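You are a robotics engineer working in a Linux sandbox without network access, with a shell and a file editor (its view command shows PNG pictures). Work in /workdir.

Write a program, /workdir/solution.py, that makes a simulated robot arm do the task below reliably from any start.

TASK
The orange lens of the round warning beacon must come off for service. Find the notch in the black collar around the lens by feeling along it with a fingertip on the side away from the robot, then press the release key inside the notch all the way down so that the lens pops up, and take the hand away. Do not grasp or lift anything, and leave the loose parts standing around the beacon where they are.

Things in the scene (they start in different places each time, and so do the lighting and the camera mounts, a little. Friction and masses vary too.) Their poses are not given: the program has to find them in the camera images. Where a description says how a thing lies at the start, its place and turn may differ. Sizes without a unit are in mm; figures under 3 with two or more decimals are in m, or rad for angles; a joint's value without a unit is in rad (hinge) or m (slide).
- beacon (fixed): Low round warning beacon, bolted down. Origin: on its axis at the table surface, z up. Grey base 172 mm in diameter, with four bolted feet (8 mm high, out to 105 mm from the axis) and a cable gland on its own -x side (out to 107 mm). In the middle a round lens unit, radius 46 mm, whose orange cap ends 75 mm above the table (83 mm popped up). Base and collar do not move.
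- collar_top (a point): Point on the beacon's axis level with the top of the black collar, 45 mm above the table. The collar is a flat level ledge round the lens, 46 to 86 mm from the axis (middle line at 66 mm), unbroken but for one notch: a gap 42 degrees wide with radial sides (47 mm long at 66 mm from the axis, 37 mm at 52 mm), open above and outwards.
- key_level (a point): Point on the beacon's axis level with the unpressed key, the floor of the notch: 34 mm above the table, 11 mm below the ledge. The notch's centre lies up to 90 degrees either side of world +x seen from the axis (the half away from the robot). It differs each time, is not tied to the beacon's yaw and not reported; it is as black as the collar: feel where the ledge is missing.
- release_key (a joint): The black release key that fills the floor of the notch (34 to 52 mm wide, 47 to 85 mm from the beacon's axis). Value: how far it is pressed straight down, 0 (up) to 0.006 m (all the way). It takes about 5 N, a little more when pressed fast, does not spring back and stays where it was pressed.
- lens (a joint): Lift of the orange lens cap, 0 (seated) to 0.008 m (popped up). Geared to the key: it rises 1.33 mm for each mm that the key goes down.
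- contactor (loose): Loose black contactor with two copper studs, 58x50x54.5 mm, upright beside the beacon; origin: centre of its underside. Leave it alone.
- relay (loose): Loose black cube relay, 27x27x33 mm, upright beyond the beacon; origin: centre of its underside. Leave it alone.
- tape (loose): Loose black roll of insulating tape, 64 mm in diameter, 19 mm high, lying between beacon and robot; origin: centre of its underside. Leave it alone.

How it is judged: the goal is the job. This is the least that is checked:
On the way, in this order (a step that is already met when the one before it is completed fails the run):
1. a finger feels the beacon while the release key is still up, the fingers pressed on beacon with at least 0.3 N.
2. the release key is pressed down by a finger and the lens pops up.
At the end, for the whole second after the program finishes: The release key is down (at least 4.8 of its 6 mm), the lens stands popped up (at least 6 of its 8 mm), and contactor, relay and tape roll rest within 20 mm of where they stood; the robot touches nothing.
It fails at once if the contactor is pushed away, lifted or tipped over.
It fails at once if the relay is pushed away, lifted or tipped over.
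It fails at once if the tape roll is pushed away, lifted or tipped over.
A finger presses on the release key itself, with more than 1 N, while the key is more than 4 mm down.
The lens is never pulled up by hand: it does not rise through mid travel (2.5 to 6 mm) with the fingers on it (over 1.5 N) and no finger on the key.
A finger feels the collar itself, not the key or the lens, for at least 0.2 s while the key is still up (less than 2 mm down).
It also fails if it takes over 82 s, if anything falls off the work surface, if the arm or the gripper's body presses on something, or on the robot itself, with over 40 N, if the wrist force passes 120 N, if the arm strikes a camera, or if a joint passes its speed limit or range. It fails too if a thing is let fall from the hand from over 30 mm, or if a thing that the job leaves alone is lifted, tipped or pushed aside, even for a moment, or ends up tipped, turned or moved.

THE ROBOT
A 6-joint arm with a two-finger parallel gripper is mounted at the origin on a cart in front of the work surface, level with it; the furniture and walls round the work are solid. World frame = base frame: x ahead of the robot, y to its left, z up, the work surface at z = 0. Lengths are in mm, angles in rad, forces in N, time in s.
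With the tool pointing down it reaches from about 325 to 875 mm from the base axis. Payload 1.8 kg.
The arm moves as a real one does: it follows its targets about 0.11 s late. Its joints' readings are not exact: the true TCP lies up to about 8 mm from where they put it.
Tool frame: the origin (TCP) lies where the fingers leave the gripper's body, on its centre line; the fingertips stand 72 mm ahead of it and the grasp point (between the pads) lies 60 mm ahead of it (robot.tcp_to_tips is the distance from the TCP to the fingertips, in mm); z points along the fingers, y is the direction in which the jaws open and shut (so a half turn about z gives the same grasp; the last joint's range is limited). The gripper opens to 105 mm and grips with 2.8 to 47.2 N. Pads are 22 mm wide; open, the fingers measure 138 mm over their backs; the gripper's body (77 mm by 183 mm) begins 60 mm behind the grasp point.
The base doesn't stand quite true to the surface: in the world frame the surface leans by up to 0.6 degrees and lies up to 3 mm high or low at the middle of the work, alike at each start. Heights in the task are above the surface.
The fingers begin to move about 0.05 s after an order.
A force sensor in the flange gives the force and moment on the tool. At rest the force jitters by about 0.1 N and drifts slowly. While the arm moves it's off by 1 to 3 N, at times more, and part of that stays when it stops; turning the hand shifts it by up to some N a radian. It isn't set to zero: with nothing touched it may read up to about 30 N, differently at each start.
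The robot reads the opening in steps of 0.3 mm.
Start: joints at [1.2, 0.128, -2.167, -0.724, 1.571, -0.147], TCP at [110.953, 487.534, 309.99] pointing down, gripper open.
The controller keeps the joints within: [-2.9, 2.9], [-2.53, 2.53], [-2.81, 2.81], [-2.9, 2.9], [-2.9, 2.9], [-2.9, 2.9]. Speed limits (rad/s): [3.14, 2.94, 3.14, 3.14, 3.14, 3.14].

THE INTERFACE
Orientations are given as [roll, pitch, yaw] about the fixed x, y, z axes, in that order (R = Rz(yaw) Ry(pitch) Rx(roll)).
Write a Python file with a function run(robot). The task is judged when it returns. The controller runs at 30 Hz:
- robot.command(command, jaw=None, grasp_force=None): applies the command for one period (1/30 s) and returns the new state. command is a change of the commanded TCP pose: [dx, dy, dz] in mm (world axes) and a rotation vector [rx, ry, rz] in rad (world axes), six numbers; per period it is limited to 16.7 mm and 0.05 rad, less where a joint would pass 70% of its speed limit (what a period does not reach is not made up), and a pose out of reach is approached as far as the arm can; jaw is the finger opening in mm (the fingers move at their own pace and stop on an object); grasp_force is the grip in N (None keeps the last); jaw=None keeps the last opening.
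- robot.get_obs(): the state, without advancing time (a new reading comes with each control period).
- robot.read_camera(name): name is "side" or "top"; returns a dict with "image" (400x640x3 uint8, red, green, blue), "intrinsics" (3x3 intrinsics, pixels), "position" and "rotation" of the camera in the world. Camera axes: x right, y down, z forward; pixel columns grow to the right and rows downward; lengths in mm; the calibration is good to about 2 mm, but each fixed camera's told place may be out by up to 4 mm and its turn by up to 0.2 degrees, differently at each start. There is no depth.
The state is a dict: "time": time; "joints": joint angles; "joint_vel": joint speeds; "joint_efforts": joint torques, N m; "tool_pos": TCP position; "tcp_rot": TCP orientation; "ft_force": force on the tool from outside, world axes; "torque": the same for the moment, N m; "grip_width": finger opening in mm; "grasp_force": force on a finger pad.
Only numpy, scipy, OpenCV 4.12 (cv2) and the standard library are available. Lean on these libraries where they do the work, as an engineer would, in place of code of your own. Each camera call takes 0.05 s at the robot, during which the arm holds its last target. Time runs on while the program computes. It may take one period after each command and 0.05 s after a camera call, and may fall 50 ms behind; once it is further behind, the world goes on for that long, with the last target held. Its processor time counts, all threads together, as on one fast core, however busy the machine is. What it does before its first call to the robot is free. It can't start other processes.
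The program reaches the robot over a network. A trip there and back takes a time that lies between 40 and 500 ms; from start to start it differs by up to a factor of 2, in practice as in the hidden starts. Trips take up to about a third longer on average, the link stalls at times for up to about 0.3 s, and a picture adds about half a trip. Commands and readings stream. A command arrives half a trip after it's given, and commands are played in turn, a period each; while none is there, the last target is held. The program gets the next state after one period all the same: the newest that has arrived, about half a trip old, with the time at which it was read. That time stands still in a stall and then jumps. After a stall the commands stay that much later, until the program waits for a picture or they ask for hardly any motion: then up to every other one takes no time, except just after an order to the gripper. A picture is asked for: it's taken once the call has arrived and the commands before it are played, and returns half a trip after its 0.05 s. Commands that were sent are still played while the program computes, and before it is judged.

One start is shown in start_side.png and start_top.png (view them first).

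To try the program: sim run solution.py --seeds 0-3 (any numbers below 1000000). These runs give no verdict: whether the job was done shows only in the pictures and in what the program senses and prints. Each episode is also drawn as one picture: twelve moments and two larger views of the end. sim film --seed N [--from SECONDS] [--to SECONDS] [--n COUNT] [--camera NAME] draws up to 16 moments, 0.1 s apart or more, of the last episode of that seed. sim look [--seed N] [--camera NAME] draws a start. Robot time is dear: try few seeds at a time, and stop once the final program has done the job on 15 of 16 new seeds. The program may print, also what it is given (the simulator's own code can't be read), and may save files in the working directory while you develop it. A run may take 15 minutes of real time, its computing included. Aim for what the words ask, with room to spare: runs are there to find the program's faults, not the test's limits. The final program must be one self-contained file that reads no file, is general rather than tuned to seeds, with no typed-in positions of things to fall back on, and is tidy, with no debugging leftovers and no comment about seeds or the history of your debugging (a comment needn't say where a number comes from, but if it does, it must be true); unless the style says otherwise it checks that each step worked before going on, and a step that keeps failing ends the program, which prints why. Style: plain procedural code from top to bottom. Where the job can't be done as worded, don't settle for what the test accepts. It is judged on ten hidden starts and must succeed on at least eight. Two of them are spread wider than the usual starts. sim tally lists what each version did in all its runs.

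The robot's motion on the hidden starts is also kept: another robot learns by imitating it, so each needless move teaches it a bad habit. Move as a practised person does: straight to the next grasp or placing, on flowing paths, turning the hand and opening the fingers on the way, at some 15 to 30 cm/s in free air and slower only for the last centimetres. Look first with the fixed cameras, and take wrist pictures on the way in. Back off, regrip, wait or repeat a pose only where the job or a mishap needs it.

View /workdir/start_side.png

View /workdir/start_top.png

```bash
cd /workdir; ls -la; sim --help; sim run --help; sim look --help; sim film --help; nproc; python3 --version
```

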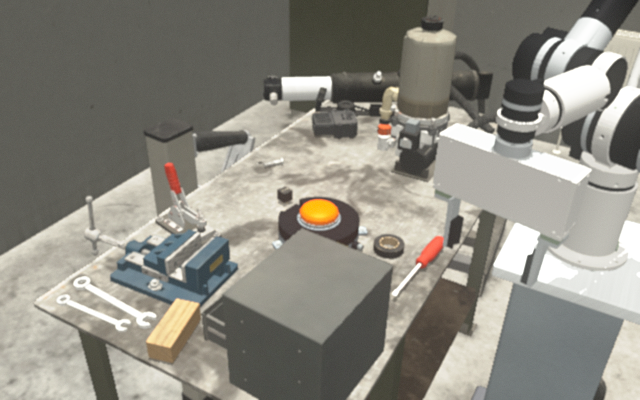

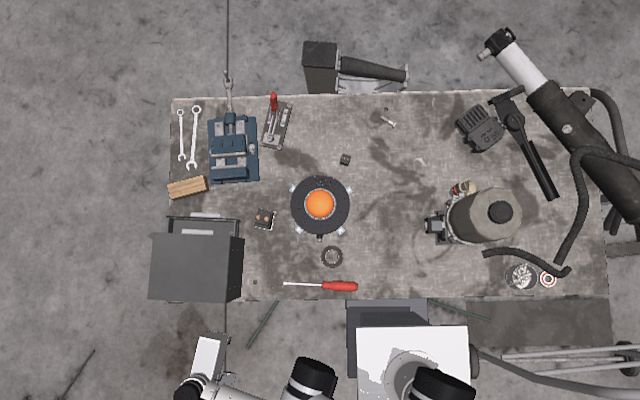

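```text
total 780
drwxr-xr-x  3 agent agent   4096 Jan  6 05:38 .
drwxr-xr-x 23 root  root    4096 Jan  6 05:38 ..
drwxr-xr-x  2 agent agent   4096 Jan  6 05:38 pics
-rw-r--r--  1 agent agent 389334 Jan  1  1970 start_side.png
-rw-r--r--  1 agent agent 391378 Jan  1  1970 start_top.png
usage: sim [-h] {run,look,film,tally} ...

positional arguments:
  {run,look,film,tally}

options:
  -h, --help            show this help message and exit
usage: sim run [-h] [--seeds SEEDS] [--film] program

positional arguments:
  program

options:
  -h, --help     show this help message and exit
  --seeds SEEDS
  --film
usage: sim look [-h] [--seed SEED] [--camera CAMERA]

options:
  -h, --help       show this help message and exit
  --seed SEED
  --camera CAMERA
usage: sim film [-h] [--seed SEED] [--from START] [--to STOP] [--n N]
                [--camera CAMERA]

options:
  -h, --help       show this help message and exit
  --seed SEED
  --from START
  --to STOP
  --n N
  --camera CAMERA
4
Python 3.13.15
```

```bash
cd /workdir; for s in 0 1 2 3 4 5; do sim look --seed $s; done; ls pics; sim tally
```

```text
picture: /workdir/pics/look_1.png
picture: /workdir/pics/look_2.png
picture: /workdir/pics/look_3.png
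picture: /workdir/pics/look_4.png
picture: /workdir/pics/look_5.png
picture: /workdir/pics/look_6.png
look_1.png
look_2.png
look_3.png
look_4.png
look_5.png
look_6.png
no runs yet
```

```bash
cd /workdir; python3 -c "
import cv2,numpy as np
ims=[cv2.imread(f'pics/look_{i}.png') for i in range(1,7)]
print(ims[0].shape)
cv2.imwrite('m.png',np.vstack(ims[:3]));cv2.imwrite('m2.png',np.vstack(ims[3:]))
a=cv2.imread('start_top.png')[140:280,240:400];b=cv2.imread('start_side.png')[150:290,240:400]
cv2.imwrite('z.png',cv2.resize(np.hstack([a,b]),None,fx=5,fy=5,interpolation=cv2.INTER_CUBIC))
"
```

View /workdir/m.png

View /workdir/m2.png

View /workdir/z.png

```text
(400, 640, 3)
```

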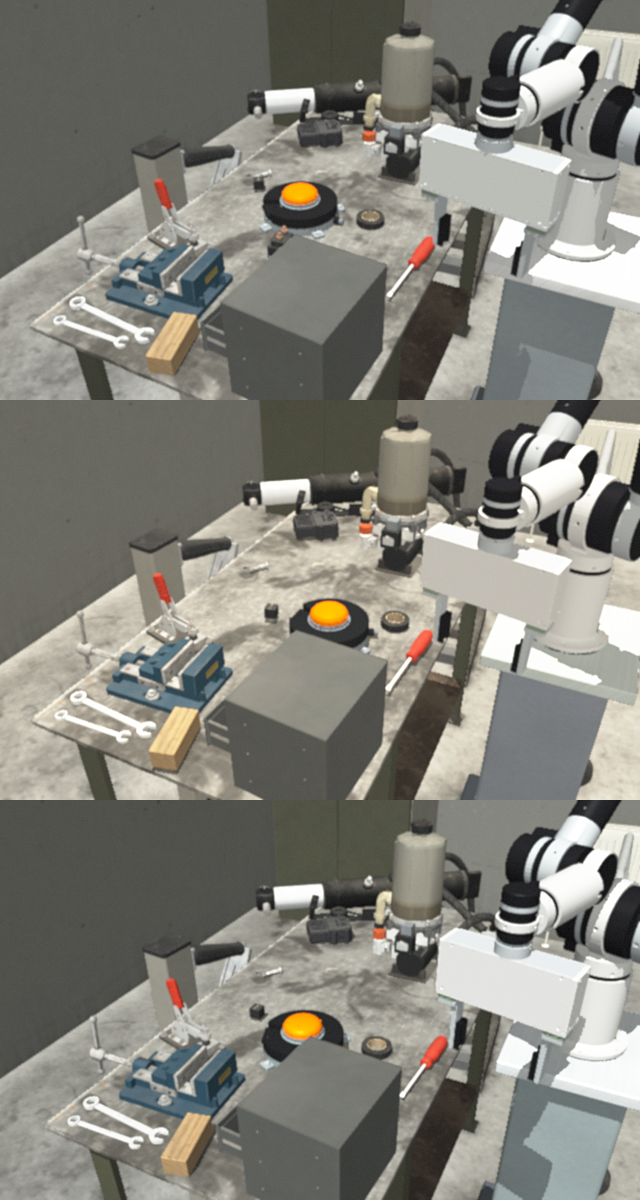

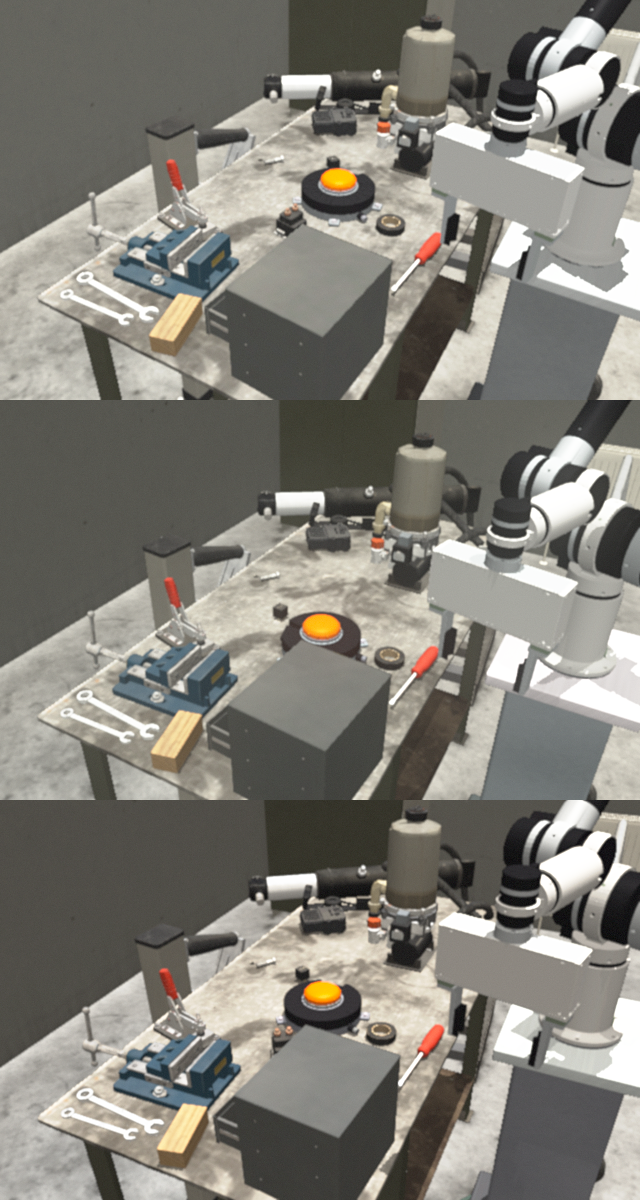

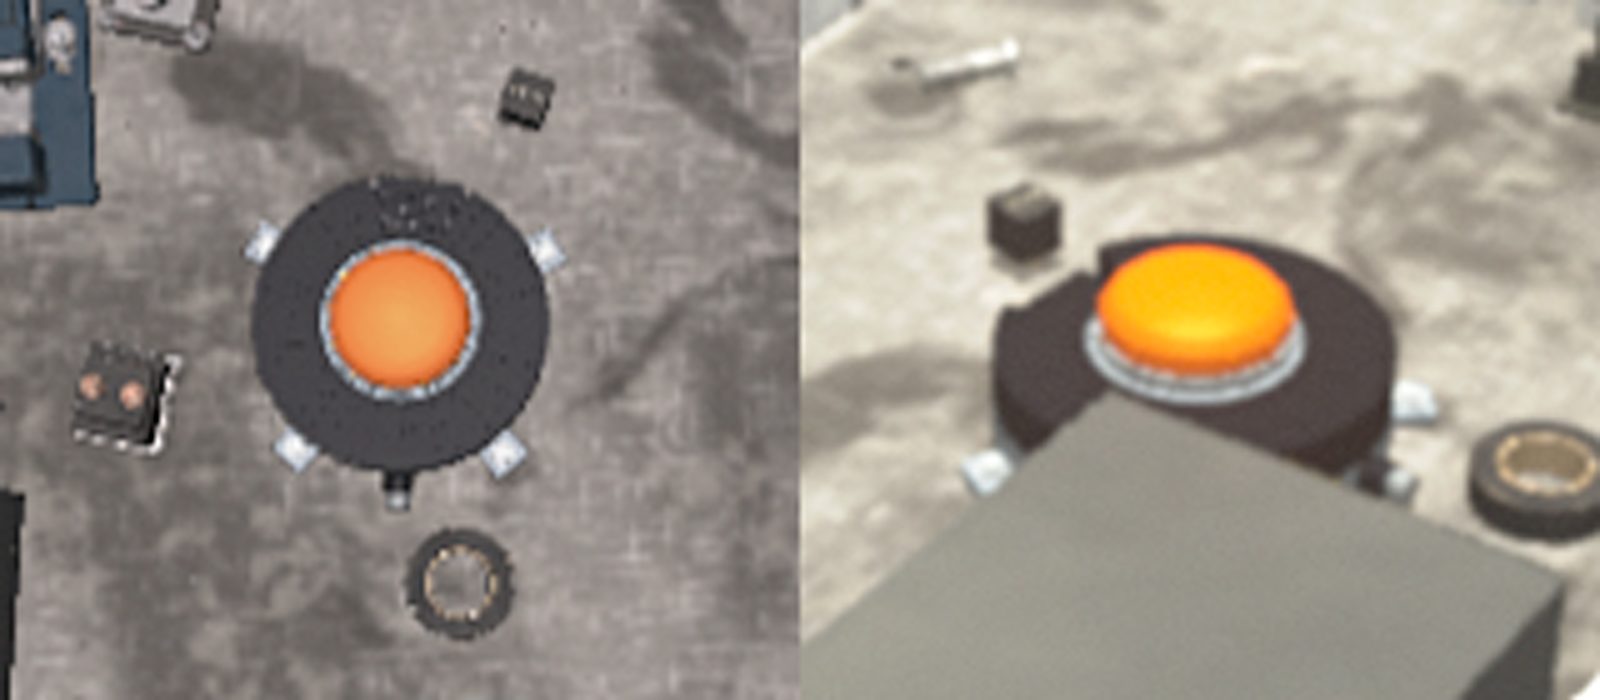

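```bash
cd /workdir; mkdir -p dev; cat > dev/p0.py <<'E'
import pickle, numpy as np
def run(robot):
    o=robot.get_obs(); print(o, robot.tcp_to_tips, [a for a in dir(robot) if a[0]!='_'])
    c={n:robot.read_camera(n) for n in('top','side')}
    for n in c: print(n,{k:v for k,v in c[n].items() if k!='image'})
    for i in range(50):
        o=robot.command([0]*6,jaw=0); print(round(o['time'],3),o['grip_width'],np.round(o['ft_force'],2),o['grasp_force'])
    c['side2']=robot.read_camera('side')
    pickle.dump(c,open('dev/c0.pkl','wb'))
E
sim run dev/p0.py --seeds 0; for s in 0 1 2 3 4 5; do sim look --seed $s --camera top; done
```

```text
seed 0: ran (3.32 s)
  peaks (forces smoothed over 0.04 s; joint_speed as a share of its limit): {'wrist_N': 0.01, 'joint_speed': 0.0}
  printed:
    {'time': 0.0, 'joints': array([ 1.20029337,  0.12881849, -2.16788438, -0.72374188,  1.57079746,
           -0.14670299]), 'joint_vel': array([ 5.71491894e-04, -2.00700531e-04, -1.42287715e-03, -8.35042175e-04,
           -1.03104315e-03, -2.51442417e-05]), 'joint_efforts': array([ 1.69940433e-01, -1.69750122e+01,  1.91009895e+01, -3.29797958e+00,
            5.43349738e-04,  7.64159449e-03]), 'tool_pos': array([110.80591077, 487.14449861, 309.08042756]), 'tcp_rot': array([-3.14127511e+00,  2.14125480e-03,  1.34699670e+00]), 'ft_force': array([  8.20410903,  15.90574556, -26.65089084]), 'torque': array([ 0.42142063, -0.50742442, -0.17158808]), 'grasp_force': 0.0, 'grip_width': 105.48100000000001} 71.5 ['PlanningError', 'command', 'get_obs', 'read_camera', 'tcp_to_tips']
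    top {'intrinsics': array([[462.986328  ,   0.        , 328.76053592],
           [  0.        , 462.986328  , 193.94188024],
           [  0.        ,   0.        ,   1.        ]]), 'position': array([ 341.29604721,  222.40365264, 1357.95132283]), 'rotation': array([-2.99468260e+00,  8.55137263e-04, -1.56674359e+00])}
    side {'intrinsics': array([[604.63895838,   0.        , 317.55887466],
           [  0.        , 604.63895838, 201.37317742],
           [  0.        ,   0.        ,   1.        ]]), 'position': array([ -14.35498247, 1207.60334322,  744.13343141]), 'rotation': array([-2.11148887,  0.02303519, -2.67370011])}
    0.25 105.48100000000001 [  8.12  15.75 -26.63] 0.0
    0.283 105.48100000000001 [  8.25  15.75 -26.58] 0.0
    0.317 105.144 [  8.17  15.81 -26.65] 0.0
    0.35 102.111 [  8.28  16.08 -26.62] 0.0
    0.383 97.73 [  8.24  15.82 -26.72] 0.0
    0.417 92.001 [  8.06  15.9  -26.7 ] 0.0
    0.45 86.272 [  8.3   15.87 -26.56] 0.0
    0.483 79.869 [  8.24  15.73 -26.84] 0.0
    0.517 73.80300000000001 [  8.36  15.82 -26.68] 0.0
    0.55 67.4 [  8.15  15.74 -26.71] 0.0
    0.583 60.997 [  8.15  16.   -26.8 ] 0.0
    0.617 54.594 [  8.27  15.81 -26.52] 0.0
    0.65 48.528 [  8.17  15.91 -26.58] 0.0
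    0.683 42.125 [  8.17  15.79 -26.56] 0.0
    0.717 35.722 [  8.2   15.97 -26.6 ] 0.0
    0.75 29.319000000000003 [  8.31  15.97 -26.41] 0.0
    0.783 22.916 [  8.06  16.06 -26.68] 0.0
    0.817 16.512999999999998 [  8.14  15.71 -26.73] 0.0
    0.85 10.110000000000001 [  8.18  15.87 -26.62] 0.0
    0.883 5.055000000000001 [  8.15  15.94 -26.61] 0.0
    0.917 2.359 [  8.29  16.04 -26.58] 0.0
    0.95 1.348 [  8.19  15.72 -26.55] 0.0
    0.983 0.674 [  8.22  15.91 -26.62] 0.0
    1.017 0.337 [  8.1   15.77 -26.77] 0.0
    1.05 0.337 [  8.12  15.76 -26.71] 0.0
    1.083 0.337 [  8.22  15.83 -26.69] 0.0
    1.108 0.337 [  8.3   15.89 -26.7 ] 0.0
    1.15 0.337 [  8.24  15.9  -26.7 ] 0.0
    1.183 0.337 [  8.28  15.79 -26.7 ] 0.0
    1.217 0.337 [  8.19  15.94 -26.66] 0.0
    1.25 0.337 [  8.17  15.9  -26.73] 0.0
    1.283 0.337 [  8.33  15.83 -26.66] 0.0
    1.317 0.337 [  8.22  15.87 -26.75] 0.0
    1.35 0.337 [  8.33  15.7  -26.56] 0.0
    1.383 0.337 [  8.14  15.84 -26.63] 0.0
    1.417 0.337 [  8.22  15.97 -26.59] 0.0
    1.45 0.337 [  8.17  15.92 -26.58] 0.0
    1.483 0.337 [  8.1   15.87 -26.59] 0.0
    1.517 0.337 [  8.14  15.89 -26.65] 0.0
    1.55 0.337 [  8.3   15.82 -26.69] 0.0
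    1.583 0.337 [  8.37  16.   -26.58] 0.0
    1.608 0.337 [  8.27  15.94 -26.58] 0.0
    1.65 0.337 [  8.22  16.09 -26.61] 0.0
    1.683 0.337 [  8.16  16.07 -26.66] 0.0
    1.717 0.337 [  8.37  16.   -26.59] 0.0
    1.75 0.337 [  8.51  15.94 -26.79] 0.0
    1.783 0.337 [  7.92  15.88 -26.76] 0.0
    1.817 0.337 [  8.3   15.84 -26.7 ] 0.0
    1.85 0.337 [  8.37  16.18 -26.71] 0.0
    1.883 0.337 [  8.35  15.87 -26.59] 0.0
seed 0 drawn, picture: /workdir/pics/film_1_0.png
1 run
picture: /workdir/pics/look_7.png
picture: /workdir/pics/look_8.png
picture: /workdir/pics/look_9.png
picture: /workdir/pics/look_10.png
picture: /workdir/pics/look_11.png
picture: /workdir/pics/look_12.png
```

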